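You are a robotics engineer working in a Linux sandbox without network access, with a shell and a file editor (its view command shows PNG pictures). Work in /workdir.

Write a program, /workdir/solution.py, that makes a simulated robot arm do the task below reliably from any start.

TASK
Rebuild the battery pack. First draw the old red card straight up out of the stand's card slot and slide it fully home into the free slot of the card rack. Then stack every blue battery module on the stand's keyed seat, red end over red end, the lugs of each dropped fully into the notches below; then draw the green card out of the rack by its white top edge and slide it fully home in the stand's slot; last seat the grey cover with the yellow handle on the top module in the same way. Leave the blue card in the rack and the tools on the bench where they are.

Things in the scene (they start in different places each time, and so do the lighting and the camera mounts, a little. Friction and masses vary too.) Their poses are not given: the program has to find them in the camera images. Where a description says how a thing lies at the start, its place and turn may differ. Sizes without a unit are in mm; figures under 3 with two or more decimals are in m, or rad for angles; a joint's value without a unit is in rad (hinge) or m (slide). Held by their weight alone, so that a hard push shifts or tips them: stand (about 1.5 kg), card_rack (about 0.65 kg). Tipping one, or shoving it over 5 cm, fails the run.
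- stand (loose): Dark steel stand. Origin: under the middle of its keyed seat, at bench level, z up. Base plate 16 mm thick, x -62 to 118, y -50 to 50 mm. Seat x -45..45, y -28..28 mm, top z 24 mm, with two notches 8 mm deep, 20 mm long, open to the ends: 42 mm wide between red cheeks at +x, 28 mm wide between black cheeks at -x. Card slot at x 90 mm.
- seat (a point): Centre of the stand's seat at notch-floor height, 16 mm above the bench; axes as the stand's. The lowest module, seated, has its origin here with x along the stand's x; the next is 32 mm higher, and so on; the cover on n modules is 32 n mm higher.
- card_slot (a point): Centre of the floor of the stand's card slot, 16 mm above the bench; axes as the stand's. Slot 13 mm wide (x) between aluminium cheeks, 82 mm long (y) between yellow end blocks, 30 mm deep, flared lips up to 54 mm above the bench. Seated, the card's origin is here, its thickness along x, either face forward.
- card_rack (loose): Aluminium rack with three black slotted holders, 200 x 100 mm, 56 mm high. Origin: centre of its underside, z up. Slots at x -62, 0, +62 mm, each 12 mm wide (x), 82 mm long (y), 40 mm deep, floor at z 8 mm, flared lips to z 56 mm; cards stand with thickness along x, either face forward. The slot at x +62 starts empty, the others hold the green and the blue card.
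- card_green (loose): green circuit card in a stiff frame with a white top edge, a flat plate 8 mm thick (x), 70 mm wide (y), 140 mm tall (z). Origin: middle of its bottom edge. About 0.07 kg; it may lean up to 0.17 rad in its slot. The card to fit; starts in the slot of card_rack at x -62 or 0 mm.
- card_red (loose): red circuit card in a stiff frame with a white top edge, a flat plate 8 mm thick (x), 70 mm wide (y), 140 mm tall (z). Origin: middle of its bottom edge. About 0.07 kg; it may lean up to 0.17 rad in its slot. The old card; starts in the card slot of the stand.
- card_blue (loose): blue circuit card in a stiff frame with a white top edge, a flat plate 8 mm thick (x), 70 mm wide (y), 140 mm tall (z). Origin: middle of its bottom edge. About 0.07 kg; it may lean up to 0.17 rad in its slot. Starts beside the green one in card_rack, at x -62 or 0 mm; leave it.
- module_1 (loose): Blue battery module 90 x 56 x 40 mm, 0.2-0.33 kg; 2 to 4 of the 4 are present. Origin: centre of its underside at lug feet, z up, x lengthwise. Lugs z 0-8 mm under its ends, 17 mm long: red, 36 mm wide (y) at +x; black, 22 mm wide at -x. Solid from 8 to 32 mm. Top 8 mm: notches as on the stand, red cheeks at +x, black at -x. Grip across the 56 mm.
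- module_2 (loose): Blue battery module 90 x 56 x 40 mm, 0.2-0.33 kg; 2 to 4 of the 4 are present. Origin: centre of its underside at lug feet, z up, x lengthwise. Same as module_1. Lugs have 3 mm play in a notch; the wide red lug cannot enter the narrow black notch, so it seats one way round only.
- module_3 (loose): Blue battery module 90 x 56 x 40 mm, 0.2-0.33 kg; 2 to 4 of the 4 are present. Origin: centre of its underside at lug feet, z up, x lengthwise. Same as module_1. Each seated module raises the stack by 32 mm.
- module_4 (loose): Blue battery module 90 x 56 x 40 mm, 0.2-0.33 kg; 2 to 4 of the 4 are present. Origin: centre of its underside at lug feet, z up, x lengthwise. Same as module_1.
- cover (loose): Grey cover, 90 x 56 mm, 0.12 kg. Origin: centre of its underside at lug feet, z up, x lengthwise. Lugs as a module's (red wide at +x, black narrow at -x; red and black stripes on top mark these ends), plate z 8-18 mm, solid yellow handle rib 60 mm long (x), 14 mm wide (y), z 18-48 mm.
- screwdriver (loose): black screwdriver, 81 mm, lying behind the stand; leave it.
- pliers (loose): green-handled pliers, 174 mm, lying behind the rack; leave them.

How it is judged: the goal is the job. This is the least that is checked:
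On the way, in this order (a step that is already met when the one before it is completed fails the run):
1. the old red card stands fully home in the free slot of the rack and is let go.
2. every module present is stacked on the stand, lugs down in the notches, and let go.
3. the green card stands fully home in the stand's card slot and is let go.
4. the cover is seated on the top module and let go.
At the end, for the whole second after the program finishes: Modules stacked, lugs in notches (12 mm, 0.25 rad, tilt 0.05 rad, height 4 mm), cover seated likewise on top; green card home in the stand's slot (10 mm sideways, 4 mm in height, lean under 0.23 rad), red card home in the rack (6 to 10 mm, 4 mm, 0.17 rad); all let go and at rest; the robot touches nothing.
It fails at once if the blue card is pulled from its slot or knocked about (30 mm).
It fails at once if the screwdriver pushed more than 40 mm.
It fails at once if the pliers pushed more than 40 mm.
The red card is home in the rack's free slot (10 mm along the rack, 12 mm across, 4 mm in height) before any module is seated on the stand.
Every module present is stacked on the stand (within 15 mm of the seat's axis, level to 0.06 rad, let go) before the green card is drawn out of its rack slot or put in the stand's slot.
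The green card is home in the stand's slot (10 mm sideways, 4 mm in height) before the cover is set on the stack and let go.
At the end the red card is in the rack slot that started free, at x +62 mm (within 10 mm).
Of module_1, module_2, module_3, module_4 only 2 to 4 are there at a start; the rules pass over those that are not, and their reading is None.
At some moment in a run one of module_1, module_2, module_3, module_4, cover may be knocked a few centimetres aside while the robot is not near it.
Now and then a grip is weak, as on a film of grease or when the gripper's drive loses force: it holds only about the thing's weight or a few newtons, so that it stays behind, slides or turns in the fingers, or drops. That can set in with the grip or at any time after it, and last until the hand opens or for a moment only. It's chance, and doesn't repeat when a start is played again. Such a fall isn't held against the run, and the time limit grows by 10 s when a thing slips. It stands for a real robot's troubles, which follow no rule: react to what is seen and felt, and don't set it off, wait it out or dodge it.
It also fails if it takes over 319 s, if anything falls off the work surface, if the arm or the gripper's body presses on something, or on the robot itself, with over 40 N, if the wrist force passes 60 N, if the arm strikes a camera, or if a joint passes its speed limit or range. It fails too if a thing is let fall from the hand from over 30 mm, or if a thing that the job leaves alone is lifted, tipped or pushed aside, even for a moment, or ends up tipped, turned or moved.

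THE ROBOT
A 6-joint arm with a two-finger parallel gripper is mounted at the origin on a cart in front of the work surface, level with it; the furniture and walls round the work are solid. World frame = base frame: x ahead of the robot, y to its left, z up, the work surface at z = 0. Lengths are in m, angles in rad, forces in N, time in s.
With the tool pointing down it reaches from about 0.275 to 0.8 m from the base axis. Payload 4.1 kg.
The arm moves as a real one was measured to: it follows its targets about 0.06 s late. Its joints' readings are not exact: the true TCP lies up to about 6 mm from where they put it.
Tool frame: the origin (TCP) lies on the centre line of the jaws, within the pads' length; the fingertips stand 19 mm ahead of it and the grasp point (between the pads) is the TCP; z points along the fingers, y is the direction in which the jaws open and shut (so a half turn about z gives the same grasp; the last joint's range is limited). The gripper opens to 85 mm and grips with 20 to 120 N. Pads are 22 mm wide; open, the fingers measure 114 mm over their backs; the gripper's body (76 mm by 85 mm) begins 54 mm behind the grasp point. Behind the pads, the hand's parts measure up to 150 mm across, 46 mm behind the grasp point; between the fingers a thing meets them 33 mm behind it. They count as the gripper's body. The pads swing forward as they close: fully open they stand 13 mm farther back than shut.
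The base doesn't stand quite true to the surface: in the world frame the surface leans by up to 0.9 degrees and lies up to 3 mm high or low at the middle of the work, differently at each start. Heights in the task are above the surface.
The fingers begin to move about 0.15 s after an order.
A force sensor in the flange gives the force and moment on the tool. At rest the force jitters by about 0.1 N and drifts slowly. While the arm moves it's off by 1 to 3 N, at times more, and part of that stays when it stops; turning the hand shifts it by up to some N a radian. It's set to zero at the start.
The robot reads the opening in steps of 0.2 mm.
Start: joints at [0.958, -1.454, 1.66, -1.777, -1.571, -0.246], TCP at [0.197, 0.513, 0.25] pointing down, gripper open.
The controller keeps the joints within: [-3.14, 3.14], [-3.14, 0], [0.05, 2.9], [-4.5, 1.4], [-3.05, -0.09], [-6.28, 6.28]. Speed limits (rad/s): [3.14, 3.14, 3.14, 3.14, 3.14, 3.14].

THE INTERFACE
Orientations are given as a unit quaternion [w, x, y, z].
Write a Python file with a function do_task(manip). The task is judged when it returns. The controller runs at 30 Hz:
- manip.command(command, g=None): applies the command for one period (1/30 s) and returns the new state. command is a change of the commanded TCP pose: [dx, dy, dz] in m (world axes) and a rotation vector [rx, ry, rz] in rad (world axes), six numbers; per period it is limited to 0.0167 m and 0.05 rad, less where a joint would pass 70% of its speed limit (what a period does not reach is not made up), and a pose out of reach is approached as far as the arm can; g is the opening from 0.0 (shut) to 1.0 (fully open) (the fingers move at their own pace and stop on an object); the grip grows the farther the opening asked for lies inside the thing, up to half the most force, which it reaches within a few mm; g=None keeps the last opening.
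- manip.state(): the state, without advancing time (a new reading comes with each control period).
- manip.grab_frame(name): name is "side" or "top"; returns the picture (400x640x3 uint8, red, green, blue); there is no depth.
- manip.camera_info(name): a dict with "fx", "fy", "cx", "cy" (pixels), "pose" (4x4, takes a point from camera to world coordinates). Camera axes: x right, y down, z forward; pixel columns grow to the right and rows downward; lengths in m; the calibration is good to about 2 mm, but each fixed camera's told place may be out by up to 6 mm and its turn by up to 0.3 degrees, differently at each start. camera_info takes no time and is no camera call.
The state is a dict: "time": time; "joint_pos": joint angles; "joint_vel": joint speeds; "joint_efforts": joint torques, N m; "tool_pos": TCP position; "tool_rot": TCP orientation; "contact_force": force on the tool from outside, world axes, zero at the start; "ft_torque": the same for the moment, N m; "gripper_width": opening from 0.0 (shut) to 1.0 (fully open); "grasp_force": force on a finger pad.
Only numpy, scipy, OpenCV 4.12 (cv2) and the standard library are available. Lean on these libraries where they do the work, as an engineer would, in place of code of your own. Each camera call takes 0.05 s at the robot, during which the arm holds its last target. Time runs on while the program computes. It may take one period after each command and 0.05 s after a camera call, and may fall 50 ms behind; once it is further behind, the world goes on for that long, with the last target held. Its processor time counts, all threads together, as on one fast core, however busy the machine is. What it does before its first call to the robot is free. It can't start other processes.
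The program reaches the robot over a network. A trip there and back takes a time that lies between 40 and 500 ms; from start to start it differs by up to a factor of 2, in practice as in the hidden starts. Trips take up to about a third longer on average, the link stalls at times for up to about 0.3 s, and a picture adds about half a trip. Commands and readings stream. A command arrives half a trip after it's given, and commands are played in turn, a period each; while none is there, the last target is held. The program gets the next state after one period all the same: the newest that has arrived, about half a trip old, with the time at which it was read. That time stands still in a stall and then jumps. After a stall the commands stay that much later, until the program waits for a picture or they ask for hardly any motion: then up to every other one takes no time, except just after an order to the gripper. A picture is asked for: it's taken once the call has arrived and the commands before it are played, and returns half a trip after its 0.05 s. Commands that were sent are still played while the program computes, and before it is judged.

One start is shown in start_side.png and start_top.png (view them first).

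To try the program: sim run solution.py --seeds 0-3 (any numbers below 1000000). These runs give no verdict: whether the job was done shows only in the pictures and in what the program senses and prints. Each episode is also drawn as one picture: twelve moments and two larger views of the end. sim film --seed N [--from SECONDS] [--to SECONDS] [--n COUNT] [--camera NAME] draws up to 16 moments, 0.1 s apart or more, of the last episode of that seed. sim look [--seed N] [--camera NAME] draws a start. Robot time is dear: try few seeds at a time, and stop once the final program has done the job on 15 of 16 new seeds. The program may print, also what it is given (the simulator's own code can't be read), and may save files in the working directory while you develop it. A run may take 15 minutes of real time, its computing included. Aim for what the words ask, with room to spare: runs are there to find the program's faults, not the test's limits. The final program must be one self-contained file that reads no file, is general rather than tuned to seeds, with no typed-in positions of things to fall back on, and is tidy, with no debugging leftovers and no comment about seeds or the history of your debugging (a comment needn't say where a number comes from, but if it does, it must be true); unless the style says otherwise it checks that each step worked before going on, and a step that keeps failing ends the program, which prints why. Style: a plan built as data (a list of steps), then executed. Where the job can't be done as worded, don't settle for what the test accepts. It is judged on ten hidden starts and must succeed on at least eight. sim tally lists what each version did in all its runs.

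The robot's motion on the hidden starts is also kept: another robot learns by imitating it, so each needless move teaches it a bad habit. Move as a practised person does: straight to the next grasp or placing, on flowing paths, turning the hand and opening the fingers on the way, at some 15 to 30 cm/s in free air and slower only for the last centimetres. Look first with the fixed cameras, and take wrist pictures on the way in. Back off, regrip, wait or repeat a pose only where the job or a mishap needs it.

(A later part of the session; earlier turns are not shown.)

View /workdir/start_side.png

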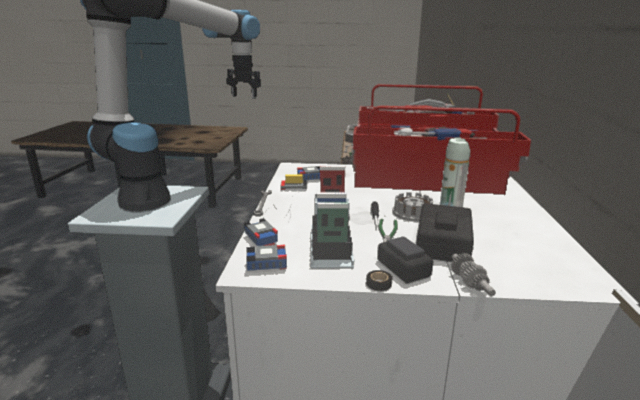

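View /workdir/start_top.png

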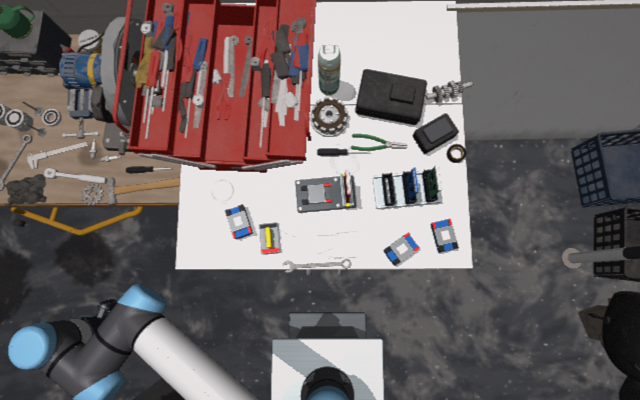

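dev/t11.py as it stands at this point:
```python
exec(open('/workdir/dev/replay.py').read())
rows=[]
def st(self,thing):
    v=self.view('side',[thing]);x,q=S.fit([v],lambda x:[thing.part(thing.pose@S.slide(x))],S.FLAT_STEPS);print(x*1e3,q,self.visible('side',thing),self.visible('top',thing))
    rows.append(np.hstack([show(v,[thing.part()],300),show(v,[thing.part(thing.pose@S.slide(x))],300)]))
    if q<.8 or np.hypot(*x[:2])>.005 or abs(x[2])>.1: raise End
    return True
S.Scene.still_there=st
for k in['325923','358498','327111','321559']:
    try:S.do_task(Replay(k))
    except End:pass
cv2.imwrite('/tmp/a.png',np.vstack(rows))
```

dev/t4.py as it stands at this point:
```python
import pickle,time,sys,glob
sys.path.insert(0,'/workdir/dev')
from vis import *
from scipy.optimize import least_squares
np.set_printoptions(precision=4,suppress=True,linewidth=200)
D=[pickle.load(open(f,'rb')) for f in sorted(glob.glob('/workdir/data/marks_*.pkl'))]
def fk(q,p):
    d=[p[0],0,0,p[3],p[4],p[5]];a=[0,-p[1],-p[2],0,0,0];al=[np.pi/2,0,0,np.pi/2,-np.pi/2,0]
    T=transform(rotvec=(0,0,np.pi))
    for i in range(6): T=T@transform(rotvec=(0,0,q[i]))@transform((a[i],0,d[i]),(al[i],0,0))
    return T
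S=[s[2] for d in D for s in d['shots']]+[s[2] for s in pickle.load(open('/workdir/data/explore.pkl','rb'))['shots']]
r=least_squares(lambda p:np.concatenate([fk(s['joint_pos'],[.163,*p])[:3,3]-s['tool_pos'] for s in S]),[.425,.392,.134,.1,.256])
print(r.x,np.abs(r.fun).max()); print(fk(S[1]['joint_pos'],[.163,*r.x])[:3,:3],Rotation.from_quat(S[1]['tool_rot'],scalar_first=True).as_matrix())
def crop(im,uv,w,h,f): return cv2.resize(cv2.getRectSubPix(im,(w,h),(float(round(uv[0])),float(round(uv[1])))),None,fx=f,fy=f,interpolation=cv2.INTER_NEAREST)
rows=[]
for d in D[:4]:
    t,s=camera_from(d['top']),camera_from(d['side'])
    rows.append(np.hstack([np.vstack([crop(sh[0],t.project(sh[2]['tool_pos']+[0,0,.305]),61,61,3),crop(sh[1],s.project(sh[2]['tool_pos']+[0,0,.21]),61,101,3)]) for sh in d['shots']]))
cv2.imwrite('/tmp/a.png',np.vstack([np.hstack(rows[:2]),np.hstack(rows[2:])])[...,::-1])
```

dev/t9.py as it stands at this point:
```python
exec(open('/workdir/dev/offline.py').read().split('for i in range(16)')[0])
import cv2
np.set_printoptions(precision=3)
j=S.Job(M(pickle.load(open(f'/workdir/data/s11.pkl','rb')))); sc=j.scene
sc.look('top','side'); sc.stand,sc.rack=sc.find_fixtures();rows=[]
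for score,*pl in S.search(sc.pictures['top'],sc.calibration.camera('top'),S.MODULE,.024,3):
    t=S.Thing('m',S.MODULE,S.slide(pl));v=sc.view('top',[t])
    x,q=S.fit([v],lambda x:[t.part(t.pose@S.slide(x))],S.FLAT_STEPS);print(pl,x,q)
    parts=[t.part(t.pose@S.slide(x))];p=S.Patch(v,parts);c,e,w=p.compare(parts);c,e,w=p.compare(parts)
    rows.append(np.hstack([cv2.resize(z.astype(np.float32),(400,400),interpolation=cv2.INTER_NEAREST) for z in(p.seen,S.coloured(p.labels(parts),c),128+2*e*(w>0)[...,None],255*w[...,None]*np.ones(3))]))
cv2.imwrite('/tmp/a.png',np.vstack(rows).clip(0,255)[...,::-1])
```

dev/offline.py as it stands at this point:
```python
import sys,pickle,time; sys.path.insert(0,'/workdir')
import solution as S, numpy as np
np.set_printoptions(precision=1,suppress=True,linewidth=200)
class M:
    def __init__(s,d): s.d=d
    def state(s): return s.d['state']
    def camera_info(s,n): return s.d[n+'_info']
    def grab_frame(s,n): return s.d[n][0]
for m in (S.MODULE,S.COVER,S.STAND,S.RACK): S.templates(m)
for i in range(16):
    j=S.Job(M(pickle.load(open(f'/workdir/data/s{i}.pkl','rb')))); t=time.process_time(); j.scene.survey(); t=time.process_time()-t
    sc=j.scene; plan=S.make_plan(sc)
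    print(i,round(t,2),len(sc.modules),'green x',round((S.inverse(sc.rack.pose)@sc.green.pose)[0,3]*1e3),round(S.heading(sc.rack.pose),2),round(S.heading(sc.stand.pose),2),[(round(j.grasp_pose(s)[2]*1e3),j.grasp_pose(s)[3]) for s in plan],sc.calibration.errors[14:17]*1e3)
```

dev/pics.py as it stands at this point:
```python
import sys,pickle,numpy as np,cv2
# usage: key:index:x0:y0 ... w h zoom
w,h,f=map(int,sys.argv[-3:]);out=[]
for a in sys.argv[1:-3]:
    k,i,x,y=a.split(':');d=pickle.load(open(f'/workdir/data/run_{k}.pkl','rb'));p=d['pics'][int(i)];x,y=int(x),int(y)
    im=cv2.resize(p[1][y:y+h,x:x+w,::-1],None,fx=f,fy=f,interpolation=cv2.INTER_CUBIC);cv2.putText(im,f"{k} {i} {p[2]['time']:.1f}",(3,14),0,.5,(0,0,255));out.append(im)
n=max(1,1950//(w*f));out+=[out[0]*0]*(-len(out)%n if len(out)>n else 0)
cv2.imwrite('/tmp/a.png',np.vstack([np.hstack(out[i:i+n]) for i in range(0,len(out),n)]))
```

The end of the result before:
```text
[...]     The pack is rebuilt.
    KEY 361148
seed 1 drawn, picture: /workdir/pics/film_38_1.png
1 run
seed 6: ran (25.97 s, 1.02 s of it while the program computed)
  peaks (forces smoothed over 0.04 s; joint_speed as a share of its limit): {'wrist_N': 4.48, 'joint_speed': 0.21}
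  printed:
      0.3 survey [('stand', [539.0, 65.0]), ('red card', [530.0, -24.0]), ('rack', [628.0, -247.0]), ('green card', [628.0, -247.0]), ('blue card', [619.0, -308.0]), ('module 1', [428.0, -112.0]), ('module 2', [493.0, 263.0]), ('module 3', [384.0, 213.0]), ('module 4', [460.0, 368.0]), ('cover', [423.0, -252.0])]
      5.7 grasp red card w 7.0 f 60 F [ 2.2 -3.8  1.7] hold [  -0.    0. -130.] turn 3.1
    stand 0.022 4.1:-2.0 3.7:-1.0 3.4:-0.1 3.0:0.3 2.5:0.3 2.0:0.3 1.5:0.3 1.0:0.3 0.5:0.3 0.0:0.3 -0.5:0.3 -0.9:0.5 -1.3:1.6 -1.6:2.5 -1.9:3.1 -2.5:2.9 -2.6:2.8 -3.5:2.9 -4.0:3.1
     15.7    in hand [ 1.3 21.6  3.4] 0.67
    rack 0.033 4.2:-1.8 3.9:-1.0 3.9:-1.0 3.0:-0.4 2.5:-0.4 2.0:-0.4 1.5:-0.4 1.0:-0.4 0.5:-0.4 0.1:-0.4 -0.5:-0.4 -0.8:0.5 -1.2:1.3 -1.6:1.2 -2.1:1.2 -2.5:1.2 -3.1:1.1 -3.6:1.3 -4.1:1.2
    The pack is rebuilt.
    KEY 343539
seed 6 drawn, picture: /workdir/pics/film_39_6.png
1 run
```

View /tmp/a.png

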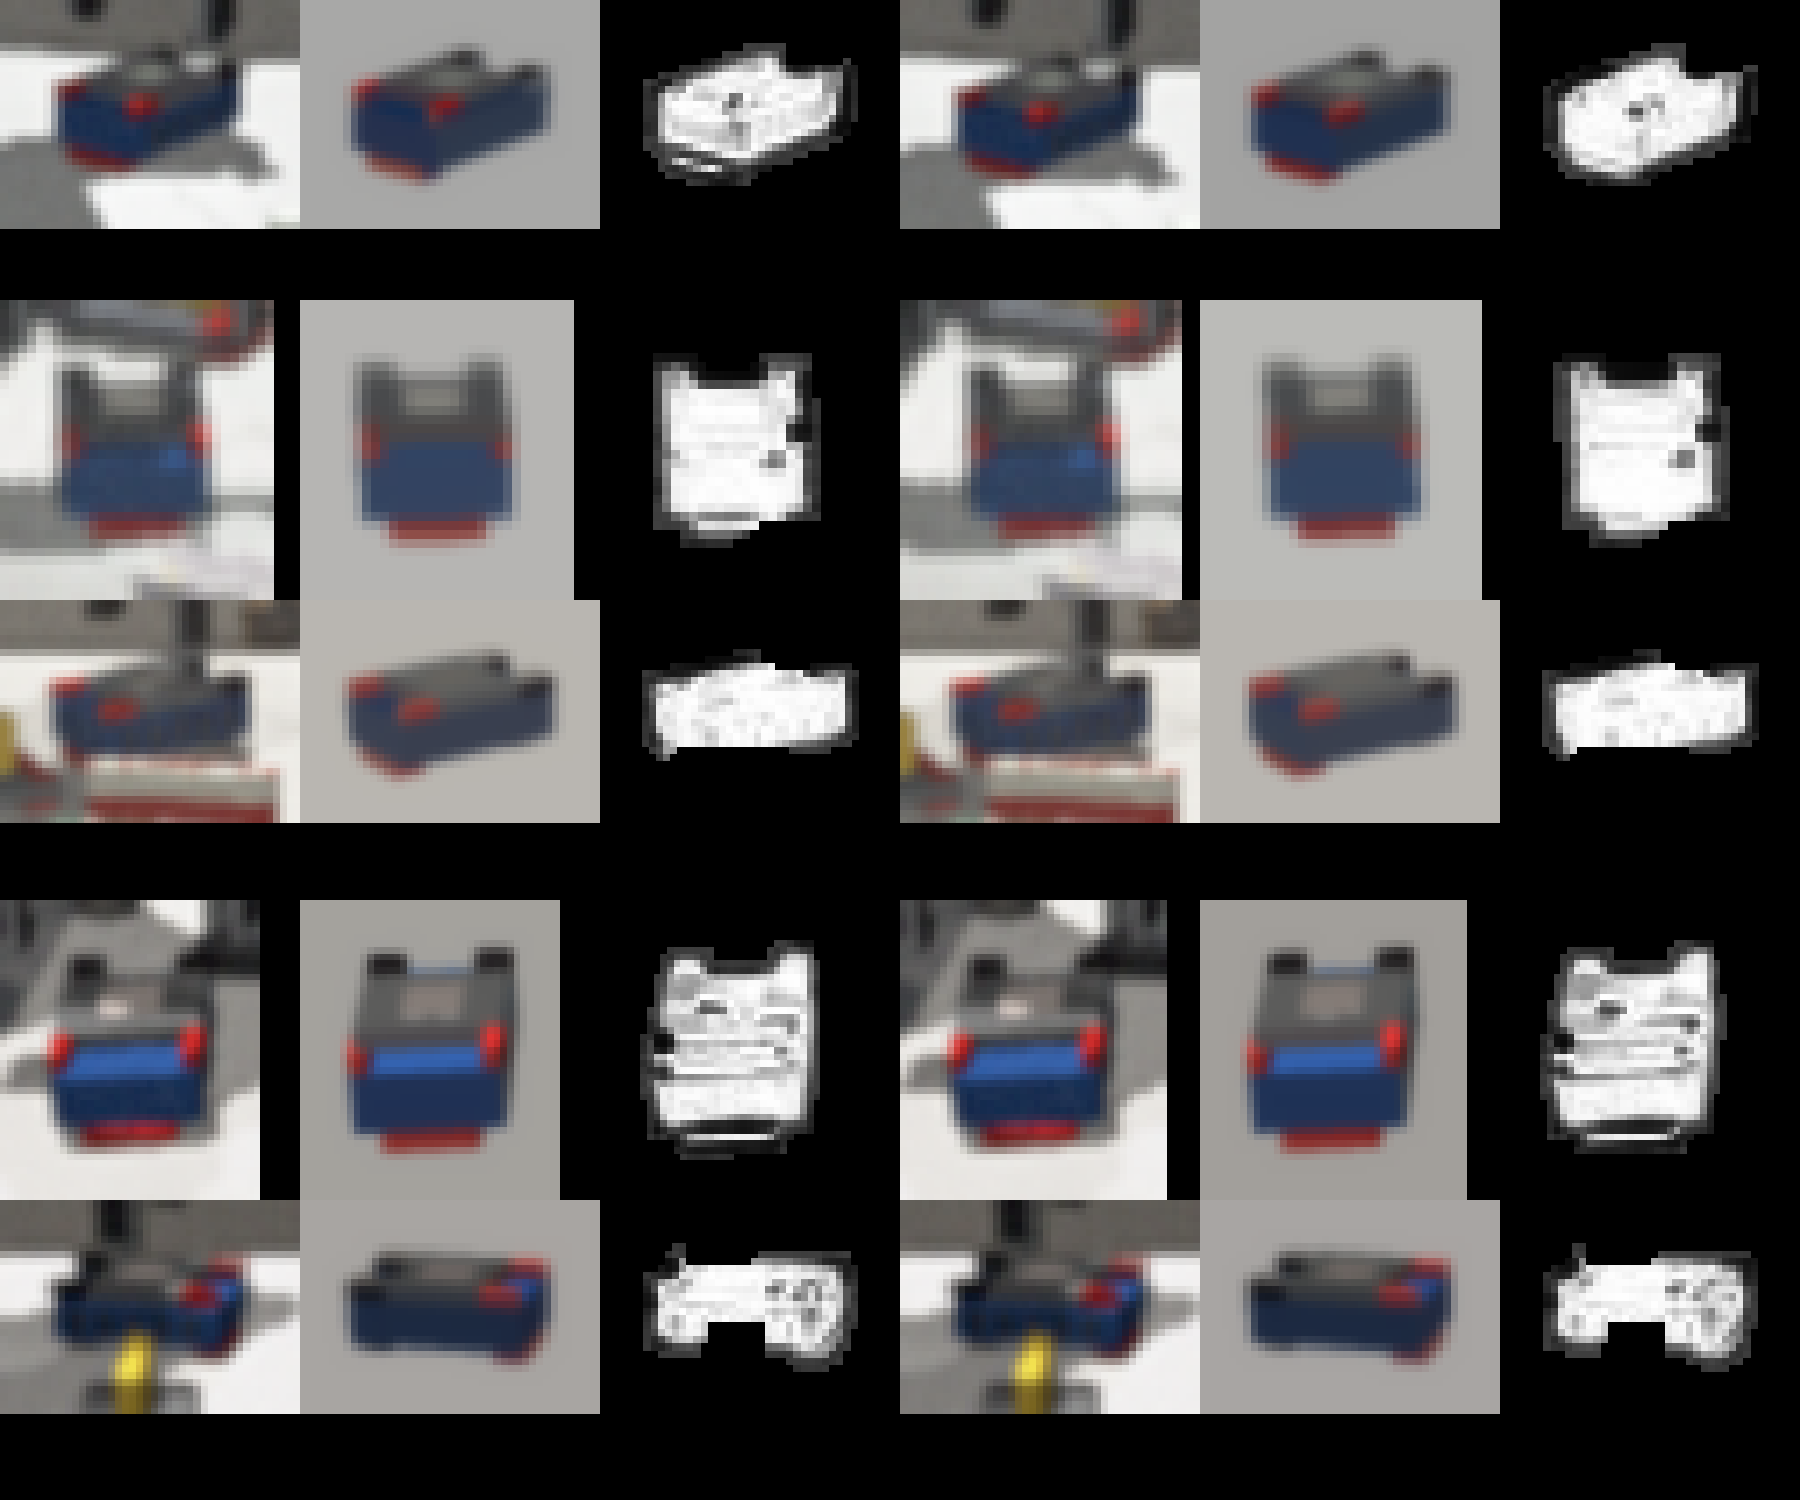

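```bash
cd /workdir; python3 - <<'E'
import pickle,numpy as np
np.set_printoptions(precision=2,suppress=True,linewidth=200)
for k in['361148','343539']:
    L=pickle.load(open(f'data/run_{k}.pkl','rb'))['log']
    z=[i for i in range(len(L)-6) if 0.0003<np.linalg.norm(L[i][0][:2])<.0011 and all(np.abs(L[i+j][0]).max()<1e-9 for j in range(1,6))]
    for start in (z[0],[i for i in z if i>z[0]+260][0]):
        p0=L[start][2]['tool_pos'];f0=L[start][2]['contact_force'];t0=L[start][2]['ft_torque']
        print(k,' '.join(f"{(L[start+5+6*n][2]['tool_pos'][1]-p0[1])*1e3:.1f}:{L[start+5+6*n][2]['contact_force'][1]-f0[1]:.1f}/{(L[start+5+6*n][2]['ft_torque'][0]-t0[0])/.38:.1f}" for n in range(24)))
E
```

```text
361148 -0.4:0.2/0.3 -0.9:0.5/0.3 -1.4:0.2/0.3 -1.8:0.3/0.3 -2.3:0.5/0.3 -2.7:0.5/0.3 -3.2:0.5/0.3 -3.6:0.6/0.3 -4.1:1.1/0.7 -3.7:0.6/0.4 -3.2:0.6/0.3 -2.8:0.7/0.4 -2.3:0.3/0.3 -1.8:0.4/0.4 -1.4:0.3/0.3 -0.9:0.5/0.4 -0.4:0.5/0.3 0.0:-0.1/-0.0 0.3:-0.9/-0.9 0.7:-2.0/-1.9 1.1:-2.0/-1.8 1.6:-2.3/-1.9 2.0:-2.1/-1.9 2.5:-2.3/-2.0
361148 0.5:-0.1/0.1 1.0:-0.3/-0.0 1.5:-0.5/-0.0 1.9:-0.6/0.1 2.4:-0.8/-0.1 2.9:-0.7/0.0 3.4:-0.5/-0.1 3.9:-0.8/-0.2 4.4:-0.8/-0.1 4.0:0.2/0.8 3.7:0.8/1.3 3.2:0.8/1.4 2.7:0.7/1.3 2.2:0.6/1.4 1.7:0.6/1.4 1.2:1.0/1.4 0.7:1.1/1.3 0.2:1.2/1.4 -0.3:1.6/1.8 -0.6:2.9/2.8 -1.1:2.7/2.8 -1.5:2.8/2.9 -2.0:2.8/2.9 -2.6:3.1/2.9
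343539 -0.5:-0.0/-0.0 -1.0:-0.1/0.0 -1.5:0.0/-0.0 -2.0:0.1/-0.0 -2.5:0.4/0.0 -3.0:0.1/-0.0 -3.4:0.8/0.5 -3.8:1.9/1.4 -4.2:2.7/2.4 -3.8:1.3/1.2 -3.4:0.4/0.4 -3.0:0.2/0.1 -2.5:0.2/0.1 -2.0:0.1/0.1 -1.5:0.1/0.0 -1.0:0.2/0.0 -0.6:0.0/0.0 -0.0:0.1/0.0 0.5:-0.0/0.0 0.9:-0.5/-0.3 1.3:-1.4/-1.3 1.7:-2.6/-2.4 2.0:-2.7/-2.5 2.6:-2.3/-2.3
343539 0.4:-1.0/-0.9 0.8:-1.3/-1.4 1.3:-1.4/-1.4 1.8:-1.6/-1.5 2.2:-1.2/-1.4 2.7:-1.5/-1.6 3.2:-1.8/-1.6 3.7:-1.5/-1.5 4.2:-1.3/-1.5 3.9:-0.4/-0.7 3.9:-0.7/-0.7 3.0:0.0/-0.1 2.5:-0.2/-0.1 2.0:-0.0/-0.1 1.5:-0.1/-0.1 1.0:0.0/-0.1 0.5:-0.1/-0.1 0.1:0.1/-0.0 -0.5:-0.0/-0.1 -0.9:1.2/1.0 -1.2:1.5/1.5 -1.7:1.8/1.5 -2.2:1.8/1.6 -2.6:1.8/1.3
```

```bash
cd /workdir; cat > dev/t12.py <<'E'
exec(open('/workdir/dev/replay.py').read())
import glob
from scipy.optimize import least_squares
from scipy.ndimage import map_coordinates
class M:
    def __init__(s,d): s.d=d
    def camera_info(s,n): return s.d[n]
sets=[]
for f in sorted(glob.glob('/workdir/data/marks_*.pkl')):
    d=pickle.load(open(f,'rb'));sets.append((d,[(n,sh[k],sh[2]) for sh in d['shots'] for k,n in enumerate(('top','side'))]))
for f in sorted(glob.glob('/workdir/data/run_*.pkl')):
    d=pickle.load(open(f,'rb'));sets.append((d,[p[:3] for p in d['pics']]))
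A=S.AROUND
def cap(g,cam,W,side):
    pts=np.vstack([S.ring(g[0],g[1]),S.ring(g[2],g[1]-g[3]),S.ring(g[4],g[1]-g[5]+g[6]*np.sin(A))])+np.r_[g[7:9],0]*1e-3
    px=cam.project(S.apply(W,pts));a=A if not side else np.r_[np.linspace(-np.pi+.0,0,31)]
    n=np.c_[np.cos(a),np.sin(a)];return px[(px@n.T).argmax(0)],n
def meas(ch,p,n):
    t=np.arange(-2.5,2.51,.25)[:,None,None];sm=lambda q:map_coordinates(ch,np.moveaxis(q[...,::-1],-1,0),order=1,mode='nearest')
    q=p+t*n;d=sm(q+.6*n)-sm(q-.6*n);w=np.maximum(d-.6*d.max(0),0)+1e-9;off=(w*t[:,0]).sum(0)/w.sum(0);return p+off[:,None]*n,(d.max(0)>6)&(abs(off)<2)
g=np.array([33.9,54,35.9,5.3,36.9,42,25.5,0,0])
items=[]
for d,pics in sets:
    cal=S.Calibration(M(d))
    for n,im,st in pics: cal.see_wrist(n,im,st['joint_pos'])
    for n,im,st in pics:
        if st['tool_pos'][1]>.15 and n=='side' or st['tool_pos'][1]>.45: continue
        cam=cal.camera(n);W=cal.frames(st['joint_pos'])[5];f=im.astype(np.float32);sh=np.zeros(2)
        if n=='side':
            sh=S.outline_shift(S.blur(f.mean(2),.6),*S.band_outline(cam,W),3)
            if sh is None: continue
        items.append((n,cam,W,S.blur(f[...,0]-f[...,2],.5),sh))
print(len(items))
for rnd in range(3):
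    Ms=[]
    for n,cam,W,ch,sh in items:
        p,nn=cap(g,cam,W,n=='side');Ms.append(meas(ch,p+sh,nn))
    def res(g):
        out=[]
        for (n,cam,W,ch,sh),(m,ok) in zip(items,Ms):
            p,nn=cap(g,cam,W,n=='side');e=((m-p-sh)*nn).sum(1)[ok];nn=nn[ok]
            if n=='top': e=e-nn@np.linalg.lstsq(nn,e,rcond=None)[0]
            out.append(e)
        return np.r_[np.concatenate(out),g[7:9]*100]
    r=least_squares(res,g,loss='soft_l1',f_scale=.4,diff_step=None,x_scale=1,max_nfev=8);g=r.x;print(g,r.fun.std())
R=[]
for (n,cam,W,ch,sh),(m,ok) in zip(items,Ms):
    if n=='side':
        p,nn=cap(g,cam,W,1);e=((m-p-sh)*nn).sum(1)[ok];s=np.linalg.lstsq(nn[ok],e,rcond=None)[0]*cam.depth(W[:3,3])/437*1e3
        R.append([np.arctan2(-W[1,1],-W[0,1]),*s])
R=np.array(R)
for lo,hi in[(-1.2,-.8),(-.8,-.55),(-.55,-.3),(-.3,.2)]:
    k=(R[:,0]>lo)&(R[:,0]<hi);print(lo,hi,k.sum(),R[k,1:].mean(0),R[k,1:].std(0))
E
export OMP_NUM_THREADS=1 OPENBLAS_NUM_THREADS=1; python3 dev/t12.py
cat > dev/t13.py <<'E'
exec(open('/workdir/dev/offline.py').read().split('for i in range(16)')[0])
import cv2
exec(open('/workdir/dev/replay.py').read().split('def show')[1].join(['def show','']))
np.set_printoptions(precision=2);R=[];rows=[]
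for i in range(16):
    j=S.Job(M(pickle.load(open(f'/workdir/data/s{i}.pkl','rb')))); sc=j.scene; sc.survey();cam=sc.calibration.camera('top');row=[]
    for h,cuts in((sc.rack,[(.035,.2),(-.03,.03),(-.2,-.03)]),(sc.stand,[(-.1,.052),(.068,.2)])):
        g=sc.assembly(h,cam)
        for lo,hi in cuts:
            v=sc.view('top',g);keep=np.zeros((400,640),np.uint8)
            cv2.fillConvexPoly(keep,cam.project(S.apply(h.pose,[[lo,-.08,.03],[hi,-.08,.03],[hi,.08,.03],[lo,.08,.03]])).round().astype(np.int32),1);v.hidden=v.hidden|(keep==0)
            x,q=S.fit([v],lambda x:[t.part(h.pose@S.slide([*x,0])@S.inverse(h.pose)@t.pose) for t in g],(.001,.001));row+=list(x*1e3)
        if i in(1,6,7) and h is sc.rack: rows.append(show(sc.view('top',g),[t.part() for t in g],600)[:420])
    R.append(row);print(i,np.array(row))
print(np.mean(R,0),np.std(R,0));cv2.imwrite('/tmp/a.png',np.vstack(rows))
E
python3 dev/t13.py
```

View /tmp/a.png

```text
182
[32.12 54.07 36.    7.97 37.08 44.68 25.19 -0.05  1.36] 1.4944689489451604
[31.49 54.63 36.14  7.97 36.98 44.67 25.19  0.07  1.13] 1.246584897011432
[31.17 54.83 36.13  8.   36.97 44.68 25.18  0.01  1.18] 1.2879846965652608
-1.2 -0.8 10 [-0.5   0.13] [0.2 0.3]
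-0.8 -0.55 12 [-0.47  0.11] [0.4  0.38]
-0.55 -0.3 28 [-0.34 -0.05] [0.51 0.43]
-0.3 0.2 22 [-0.23 -0.23] [0.58 0.23]
0 [-0.37 -0.04 -0.26  0.09 -0.32 -0.44  0.15  0.01 -0.15  0.07]
1 [ 0.04  0.6  -0.01  0.01 -0.28 -0.57  0.    0.03 -0.04  0.05]
2 [ 0.11 -0.12  0.41  0.48  0.55  0.18  0.4  -0.   -0.47  0.17]
3 [ 0.13 -0.11 -0.02  0.02  0.05  0.04  0.38  0.01 -0.01 -0.03]
4 [ 0.15  0.19  0.24  0.13 -0.06 -0.04  0.46  0.03 -0.18 -0.49]
5 [ 0.22  0.49 -0.15  0.22 -0.32 -0.42  0.24  0.01 -0.04 -0.03]
6 [ 0.02  0.04  0.02  0.04  0.   -0.13 -0.21  0.01 -0.19 -0.08]
7 [ 0.17  0.01  0.33  0.35 -0.01  0.02  0.01  0.05 -0.2  -0.31]
8 [ 0.05  0.09 -0.03  0.06 -0.04 -0.03  0.36  0.06 -0.17 -0.1 ]
9 [-0.06  0.37 -0.05  0.04 -0.24 -0.33  0.54  0.02 -0.2  -0.09]
10 [ 0.27  0.41 -0.15  0.24 -0.01  0.04  0.03  0.03 -0.17  0.17]
11 [-0.39  0.06  0.58  0.2   0.05 -0.05  0.79 -0.1  -0.65  0.2 ]
12 [-0.3  -0.21 -0.23 -0.   -0.12  0.19  0.15  0.01 -0.08 -0.16]
13 [-0.   -0.19 -0.04  0.09 -0.02  0.08  0.24 -0.01 -0.27  0.06]
14 [-0.18  0.18 -0.1   0.05 -0.06  0.    0.45 -0.03 -0.82 -0.11]
15 [ 0.48  0.15  0.01  0.42 -0.01 -0.38 -0.28  0.09 -0.17  0.18]
[ 0.02  0.12  0.03  0.15 -0.05 -0.12  0.23  0.02 -0.24 -0.03] [0.23 0.24 0.23 0.15 0.2  0.23 0.27 0.04 0.22 0.18]
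```

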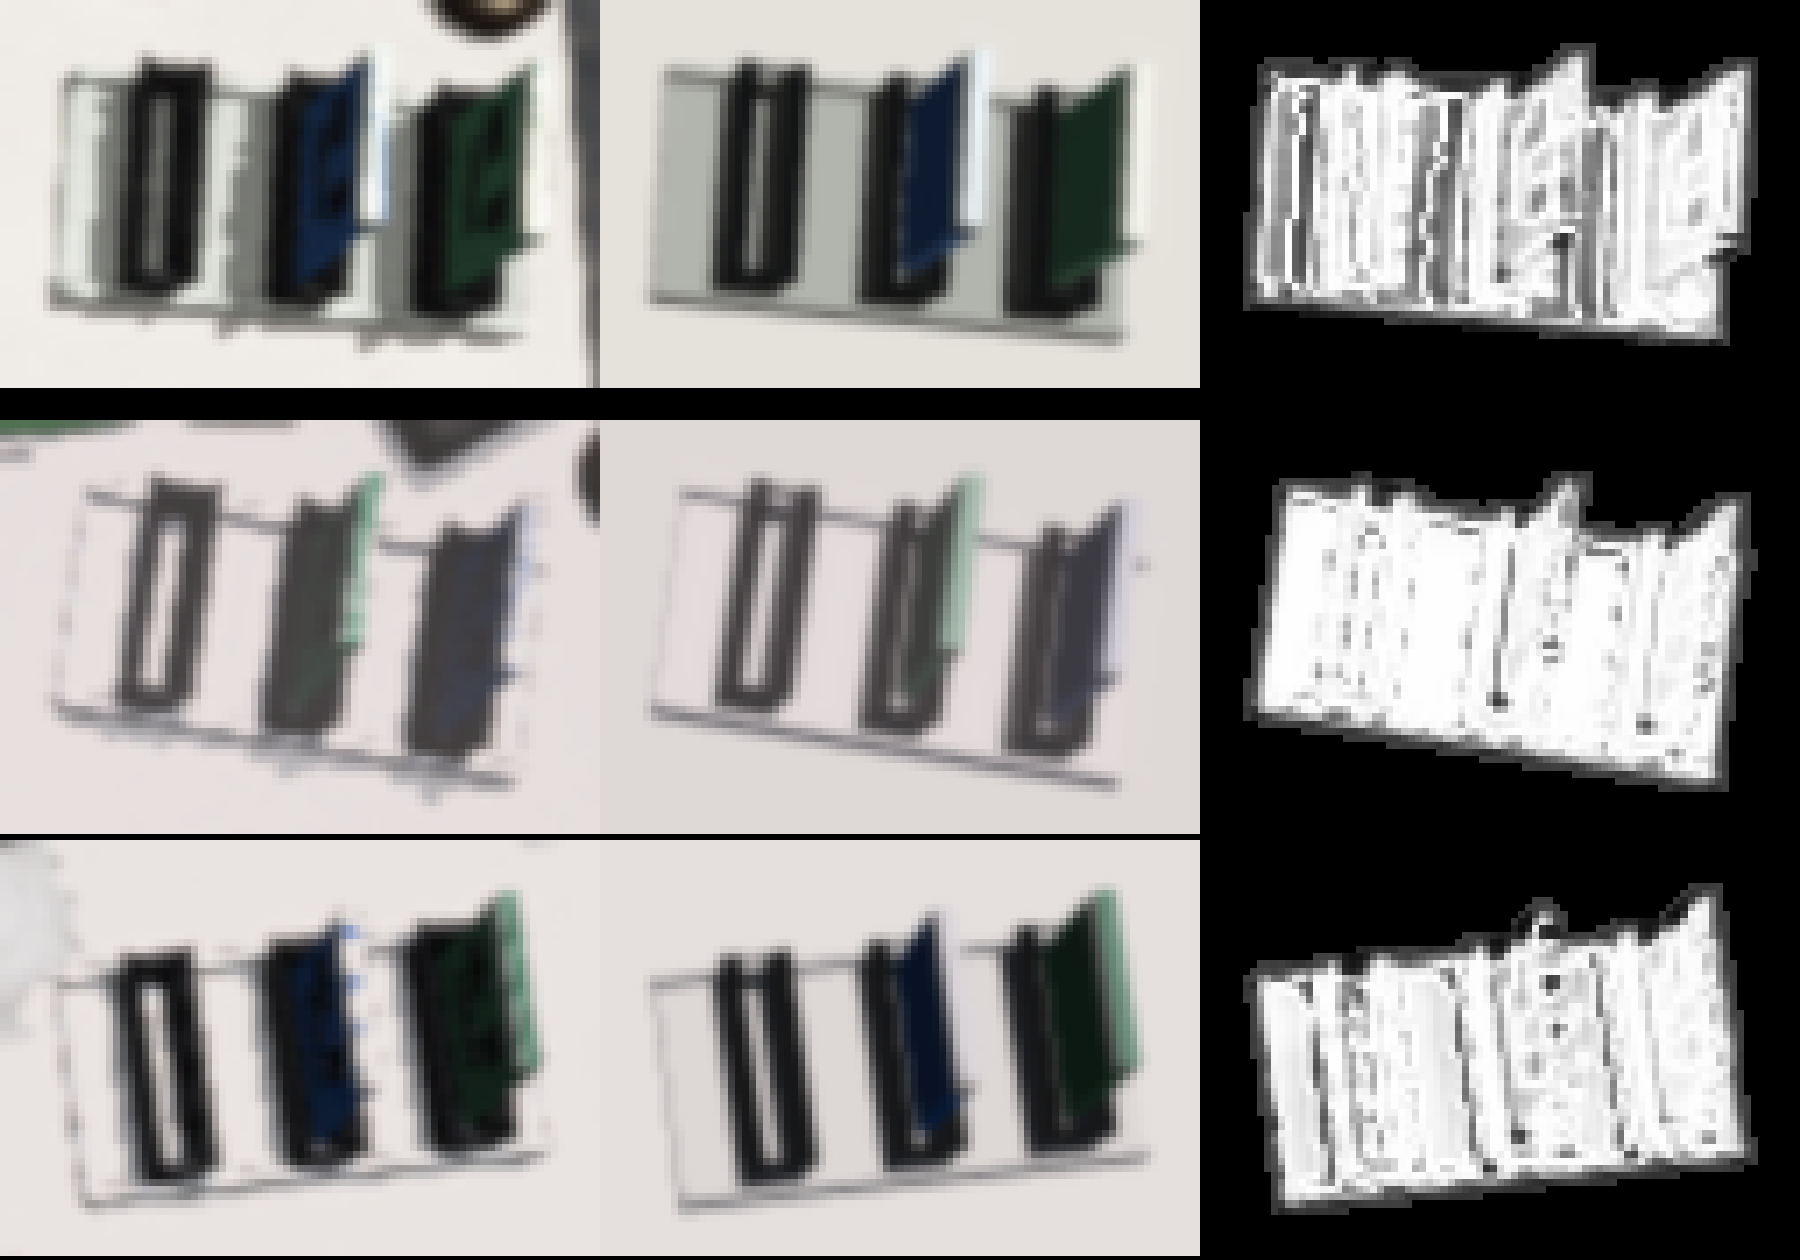

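```bash
cd /workdir; cat > dev/t14.py <<'E'
exec(open('/workdir/dev/offline.py').read().split('for i in range(16)')[0])
import cv2
from scipy.ndimage import map_coordinates
acc={}
for i in range(16):
    j=S.Job(M(pickle.load(open(f'/workdir/data/s{i}.pkl','rb')))); sc=j.scene; sc.survey();cam=sc.calibration.camera('side')
    front=min([sc.green,sc.blue],key=lambda c:c.pose[1,3])
    for c,k in((front,'front'),(sc.red,'red')):
        if k=='red' and sc.visible('side',c)<.95: continue
        sx=4 if k=='red' else -4
        Z,Y=np.meshgrid(np.arange(155,25,-.25),np.arange(-45,45,.25),indexing='ij')
        px=cam.project(S.apply(c.pose,np.stack([np.full_like(Y,sx),Y,Z],-1)*1e-3))
        im=np.mean(j.arm.manip.d['side'],0).astype(np.float32)
        acc.setdefault(k,[]).append(cv2.remap(im,px[...,0].astype(np.float32),px[...,1].astype(np.float32),cv2.INTER_CUBIC))
out=[]
for k,v in acc.items():
    im=cv2.resize((np.mean(v,0)*1.4).clip(0,255).astype(np.uint8),None,fx=2,fy=2)[...,::-1].copy()
    for z in range(30,156,10): cv2.line(im,(0,(155-z)*8),(720,(155-z)*8),(0,255,255),1);cv2.putText(im,str(z),(0,(155-z)*8),0,.5,(0,0,255))
    for y in range(-40,41,10): cv2.line(im,((y+45)*8,0),((y+45)*8,1040),(0,255,255),1);cv2.putText(im,str(y),((y+45)*8,15),0,.5,(0,0,255))
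    out.append(im);print(k,len(v))
cv2.imwrite('/tmp/a.png',np.hstack(out))
q=S.arm_joints([.55,-.15,.15]);f=lambda d:S.apply(S.arm_frames(q+d)[6],[0,0,.13])-S.apply(S.arm_frames(q+d)[5],[0,0,-.05])
for i in(3,4): print(i,(f(np.eye(6)[i]*1e-3)-f(0))*1e4)
E
export OMP_NUM_THREADS=1 OPENBLAS_NUM_THREADS=1; python3 dev/t14.py
```

View /tmp/a.png

```text
front 16
red 11
3 [-3.8  2.1  0. ]
4 [2.1 3.8 0. ]
```

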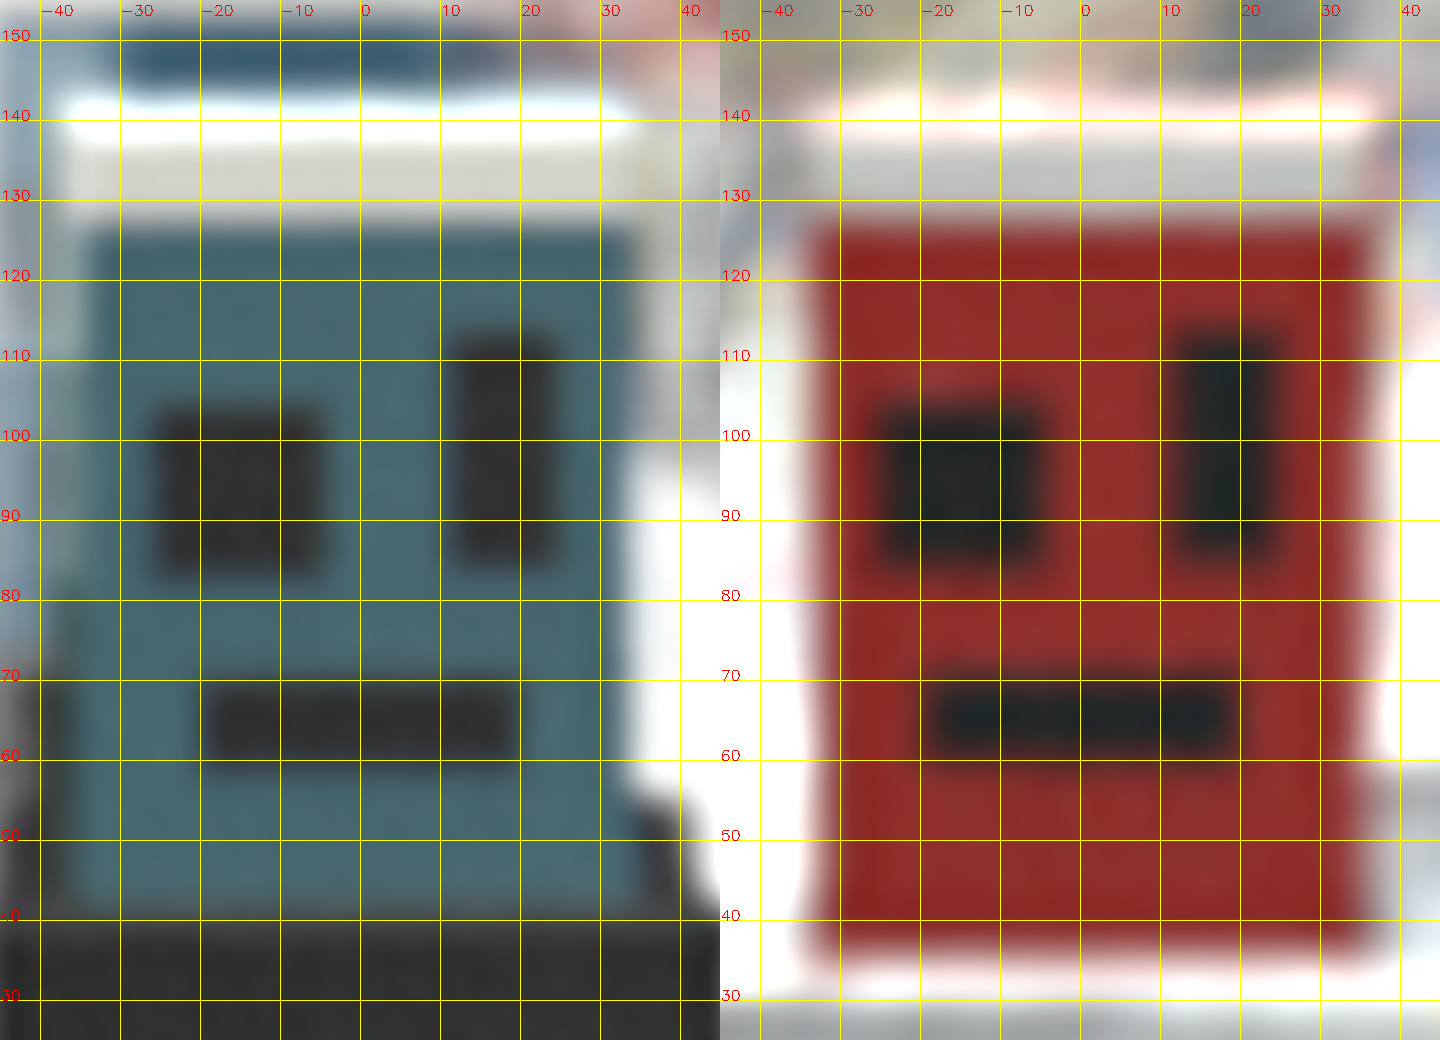

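```bash
cd /workdir; ls . dev data | head -80; wc -l solution.py; sed -n 1,200p solution.py; grep -n "^# -----" solution.py; sim tally
```

```text
.:
data
dev
pics
solution.py
start_side.png
start_top.png

data:
explore.pkl
marks_321559.pkl
marks_325923.pkl
marks_327247.pkl
marks_336538.pkl
marks_343539.pkl
marks_345141.pkl
marks_358498.pkl
marks_361148.pkl
run_321559.pkl
run_325923.pkl
run_327111.pkl
run_327247.pkl
run_336538.pkl
run_343539.pkl
run_345141.pkl
run_358498.pkl
run_361148.pkl
s0.pkl
s1.pkl
s10.pkl
s11.pkl
s12.pkl
s13.pkl
s14.pkl
s15.pkl
s2.pkl
s3.pkl
s4.pkl
s5.pkl
s6.pkl
s7.pkl
s8.pkl
s9.pkl

dev:
cap.py
dump.py
explore.py
explore2.py
explore3.py
offline.py
part1.py
pics.py
plot.py
probe.py
replay.py
t1.py
t10.py
t11.py
t12.py
t13.py
t14.py
t2.py
t3.py
t4.py
t5.py
t6.py
t7.py
t8.py
t9.py
trace.py
vis.py
1199 solution.py
"""Rebuild the battery pack: red card to the rack, modules on the stand, green card in, cover on.

Things are found by fitting box models to the two fixed cameras' pictures. The cameras, the bench
and the arm's joints are calibrated against each other while the job runs, from the wrist as it
shows in those same pictures. Lengths are in m; tables and numbers written with MM are in mm.
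"""
from dataclasses import dataclass, field
from functools import cache

import cv2
import numpy as np
from scipy import fft
from scipy.ndimage import map_coordinates
from scipy.optimize import least_squares
from scipy.spatial import ConvexHull
from scipy.spatial.transform import Rotation

cv2.setNumThreads(1)

MM = 1e-3
PERIOD = 1 / 30


# ---------------------------------------------------------------- geometry

def transform(pos=(0, 0, 0), rotvec=(0, 0, 0)):
    T = np.eye(4)
    T[:3, :3] = cv2.Rodrigues(np.array(rotvec, float))[0]
    T[:3, 3] = pos
    return T


def apply(T, points):
    return np.asarray(points, float) @ T[:3, :3].T + T[:3, 3]


def inverse(T):
    return np.linalg.inv(T)


def heading(T):
    return np.arctan2(T[1, 0], T[0, 0])


def wrap(angle):
    return (angle + np.pi) % (2 * np.pi) - np.pi


def blur(image, sigma):
    return cv2.GaussianBlur(image, (0, 0), sigma)


# ---------------------------------------------------------------- the arm's kinematics

UPPER_ARM, FOREARM, SHOULDER, WRIST_SIDE, WRIST_OUT, WRIST_TO_TCP = .425, .392, .163, .134, .1, .2544
LINKS = [transform((a, 0, d), (alpha, 0, 0)) for a, d, alpha in [
    (0, SHOULDER, np.pi / 2), (-UPPER_ARM, 0, 0), (-FOREARM, 0, 0),
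    (0, WRIST_SIDE, np.pi / 2), (0, WRIST_OUT, -np.pi / 2), (0, WRIST_TO_TCP, 0)]]


def arm_frames(joints):
    """Denavit-Hartenberg frames from the base (0) over the wrist's centre (5) to the tool (6)."""
    frames = [transform(rotvec=(0, 0, np.pi))]
    for q, link in zip(joints, LINKS):
        frames.append(frames[-1] @ transform(rotvec=(0, 0, q)) @ link)
    frames[6] = frames[6] @ transform(rotvec=(0, 0, -np.pi / 2))
    return frames


def arm_joints(pos, yaw=0.):
    """Joint angles that put the tool at pos, pointing down."""
    radius = np.hypot(pos[0], pos[1])
    base = np.arctan2(pos[1], pos[0]) - np.arcsin(WRIST_SIDE / radius)
    out, up = np.sqrt(radius ** 2 - WRIST_SIDE ** 2) - WRIST_OUT, pos[2] + WRIST_TO_TCP - SHOULDER
    elbow = np.arccos(np.clip((out ** 2 + up ** 2 - UPPER_ARM ** 2 - FOREARM ** 2) / (2 * UPPER_ARM * FOREARM), -1, 1))
    lift = -np.arctan2(up, out) - np.arctan2(FOREARM * np.sin(elbow), UPPER_ARM + FOREARM * np.cos(elbow))
    return np.array([base, lift, elbow, -np.pi / 2 - lift - elbow, -np.pi / 2, base - yaw])


# ---------------------------------------------------------------- box models of the things

PAINT = dict(bench=(235, 235, 235), red=(240, 50, 50), black=(60, 60, 64), blue=(48, 98, 188),
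             grey=(160, 162, 172), white=(240, 240, 235), yellow=(245, 225, 45), steel=(92, 96, 104),
             aluminium=(215, 220, 225), cheek=(180, 185, 190), holder=(25, 25, 27),
             card_red=(190, 45, 45), card_green=(80, 170, 120), card_blue=(60, 110, 210))


class Model:
    """Painted boxes (x0, x1, y0, y1, z0, z1, paint), and the coarser blocks that the hand keeps clear of.

    A paint has one label, and so one colour, for each of the six ways in which it can face.
    """
    CORNERS = np.array([[i, j, k] for i in (0, 1) for j in (2, 3) for k in (4, 5)])
    FACES = np.array([[0, 1, 3, 2], [4, 5, 7, 6], [0, 1, 5, 4], [2, 3, 7, 6], [0, 2, 6, 4], [1, 3, 7, 5]])
    OVERDRAW = np.array([-.3, .3, -.3, .3, 0, 0]) * MM      # by which a filled polygon comes out too large

    def __init__(self, boxes, blocks=None):
        self.bounds = np.array([box[:6] for box in boxes], float) * MM
        self.corners = (self.bounds - self.OVERDRAW)[:, self.CORNERS]
        self.low, self.high = self.bounds[:, ::2].min(0), self.bounds[:, 1::2].max(0)
        self.centre = (self.low + self.high) / 2
        whole = np.c_[self.low, self.high].reshape(1, 6)
        self.blocks = (whole if blocks is None else np.array(blocks) * MM)[:, self.CORNERS]
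        self.paints = sorted({box[6] for box in boxes})
        self.labels = np.array([6 * self.paints.index(box[6]) + np.arange(6) for box in boxes])

    def colours(self, T):
        """Rough colour of each label: the light comes from above."""
        light = .5 + .5 * np.maximum(np.repeat(T[2, :3], 2) * np.tile([-1, 1], 3), 0)
        return np.vstack([np.outer(light, PAINT[paint]) for paint in self.paints])

    def polygons(self, T, camera):
        """The faces turned to the camera and their labels, in the order in which to paint them."""
        eye = (camera.pose[:3, 3] - T[:3, 3]) @ T[:3, :3]
        outside = (np.repeat(eye, 2) - self.bounds) * np.tile([-1, 1], 3)
        gap = np.maximum(outside, 0)
        order = np.lexsort((-gap[:, :4].sum(1), self.bounds[:, 4] if eye[2] > 0 else -self.bounds[:, 5]))
        facing = outside[order] > 0
        return camera.project(apply(T, self.corners))[:, self.FACES][order][facing], self.labels[order][facing]


def mirrored(x0, x1, y0, y1, z0, z1, paint):
    return [(x0, x1, y0, y1, z0, z1, paint), (x0, x1, -y1, -y0, z0, z1, paint)]


def keyed_top(z):
    return [(-25, 25, -28, 28, z, z + 8, 'grey'), *mirrored(25, 45, 21, 28, z, z + 8, 'red'),
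            *mirrored(-45, -25, 14, 28, z, z + 8, 'black')]


def slot_boxes(x, half_gap, wall, lip, half_length, floor, rim, paint, end_paint):
    boxes = mirrored(x - half_gap, x + half_gap, 41, half_length, floor, rim, end_paint)
    for s in (-1, 1):
        boxes.append((*sorted((x + s * half_gap, x + s * wall)), -half_length, half_length, floor, rim, paint))
        boxes.append((*sorted((x + s * (half_gap + 1), x + s * lip)), -half_length, half_length, rim, rim + 8, paint))
    return boxes


def card_model(colour, bottom):
    return Model([(-4, 4, -35, 35, bottom, 126, 'card_' + colour), (-4, 4, -35, 35, 126, 140, 'white')])


LUGS = [(28, 45, -18, 18, 0, 8, 'red'), (-45, -28, -11, 11, 0, 8, 'black')]
MODULE = Model([*LUGS, (-45, 45, -28, 28, 8, 32, 'blue'), *keyed_top(32), (-13.6, 13.6, -11.4, 11.4, 40, 40.4, 'white')])
COVER = Model([*LUGS, (-45, 45, -28, 28, 8, 18, 'grey'), (31, 43, -26, 26, 18, 18.4, 'red'),
               (-43, -31, -26, 26, 18, 18.4, 'black'), (-30, 30, -7, 7, 18.1, 48, 'yellow')],
              blocks=[(-45, 45, -28, 28, 0, 18), (-30, 30, -7, 7, 18, 48)])
STAND = Model([(-62, 118, -50, 50, 0, 16, 'steel'), *keyed_top(16),
               *mirrored(-56.6, -47.4, 35.4, 44.6, 16, 18, 'white'), *mirrored(57.4, 66.6, 35.4, 44.6, 16, 18, 'white'),
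               *slot_boxes(90, 6.5, 14.5, 16.5, 48.5, 16, 46, 'cheek', 'yellow')],
              blocks=[(-62, 118, -50, 50, 0, 18), (-45, 45, -28, 28, 16, 24), (73, 107, -49, 49, 16, 54)])
RACK = Model([(-100, 100, -50, 50, 0, 8, 'aluminium'), *mirrored(-100, 100, 46, 50, 8, 18, 'aluminium'),
              *[box for x in (-62, 0, 62) for box in slot_boxes(x, 6, 12.7, 14.3, 45, 8, 48, 'holder', 'holder')]])
CARD = {colour: card_model(colour, 0) for colour in ('red', 'green', 'blue')}
ABOVE_SLOT = {model: card_model(colour, 40) for colour, model in CARD.items()}


@cache
def hand_model(opening_mm):
    """The gripper in the hand frame: the tool frame turned over, so that z points up."""
    half, swing = opening_mm / 2, 13 * (opening_mm / 85) ** 2
    boxes = [*mirrored(-11, 11, half, half + 14.5, swing - 19, 25, 'holder'), *mirrored(-15, 15, half, half + 25, 25, 46, 'holder'),
             (-19, 19, -63 - .28 * half, 63 + .28 * half, 46, 100, 'holder'), (-38, 38, -43, 43, 54, 160, 'holder')]
    return Model(boxes, blocks=[box[:6] for box in boxes])


# ---------------------------------------------------------------- cameras and model fitting

@dataclass
class Camera:
    focal: np.ndarray
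    centre: np.ndarray
    pose: np.ndarray
    barrel: float = 0.

    def project(self, points):
        local = (np.asarray(points) - self.pose[:3, 3]) @ self.pose[:3, :3]
        flat = local[..., :2] / local[..., 2:]
        return flat * (1 + self.barrel * (flat ** 2).sum(-1, keepdims=True)) * self.focal + self.centre

    def hit(self, pixel, height):
        """The point at the given height that is seen at the pixel."""
        flat = (pixel - self.centre) / self.focal
        ray = self.pose[:3, :3] @ np.r_[flat / (1 + self.barrel * flat @ flat), 1]
        return self.pose[:3, 3] + ray * (height - self.pose[2, 3]) / ray[2]

    def depth(self, point):
        return (point - self.pose[:3, 3]) @ self.pose[:3, 2]


@dataclass
class View:
    """A picture, its camera, and the pixels at which something else is in the way."""
    image: np.ndarray
    camera: Camera
    hidden: np.ndarray


FINE = 4        # rendered samples across a pixel
OPPONENT = np.array([[.2, .2, .2], [.7, -.7, 0], [-.4, -.4, .8]], np.float32)
24:# ---------------------------------------------------------------- geometry
53:# ---------------------------------------------------------------- the arm's kinematics
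80:# ---------------------------------------------------------------- box models of the things
167:# ---------------------------------------------------------------- cameras and model fitting
373:# ---------------------------------------------------------------- marks on the wrist
424:# ---------------------------------------------------------------- calibration
494:# ---------------------------------------------------------------- the scene
804:# ---------------------------------------------------------------- moving the arm
940:# ---------------------------------------------------------------- the job
version 1, dev/cap.py: 2 runs, on seeds 0-1; peak wrist force 0 N, highest fall 0 mm, largest shift of a thing to be left alone 0 mm
version 2, dev/cap.py: 16 runs, on seeds 0-15; peak wrist force 0 N, highest fall 0 mm, largest shift of a thing to be left alone 0 mm
version 3, dev/explore.py: 1 runs, on seeds 3; peak wrist force 32 N, highest fall 0 mm, largest shift of a thing to be left alone 0 mm
version 4, dev/explore2.py: 8 runs, on seeds 0-7; peak wrist force 5 N, highest fall 0 mm, largest shift of a thing to be left alone 0 mm
version 5, dev/explore3.py: 1 runs, on seeds 3; peak wrist force 41 N, highest fall 0 mm, largest shift of a thing to be left alone 0 mm
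version 6, dev/trace.py: 9 runs, on seeds 0-8; peak wrist force 41 N, highest fall 21 mm, largest shift of a thing to be left alone 1 mm
version 7, dev/probe.py: 2 runs, on seeds 1,6; peak wrist force 4 N, highest fall 0 mm, largest shift of a thing to be left alone 2 mm
The program as it stands hasn't run.
```

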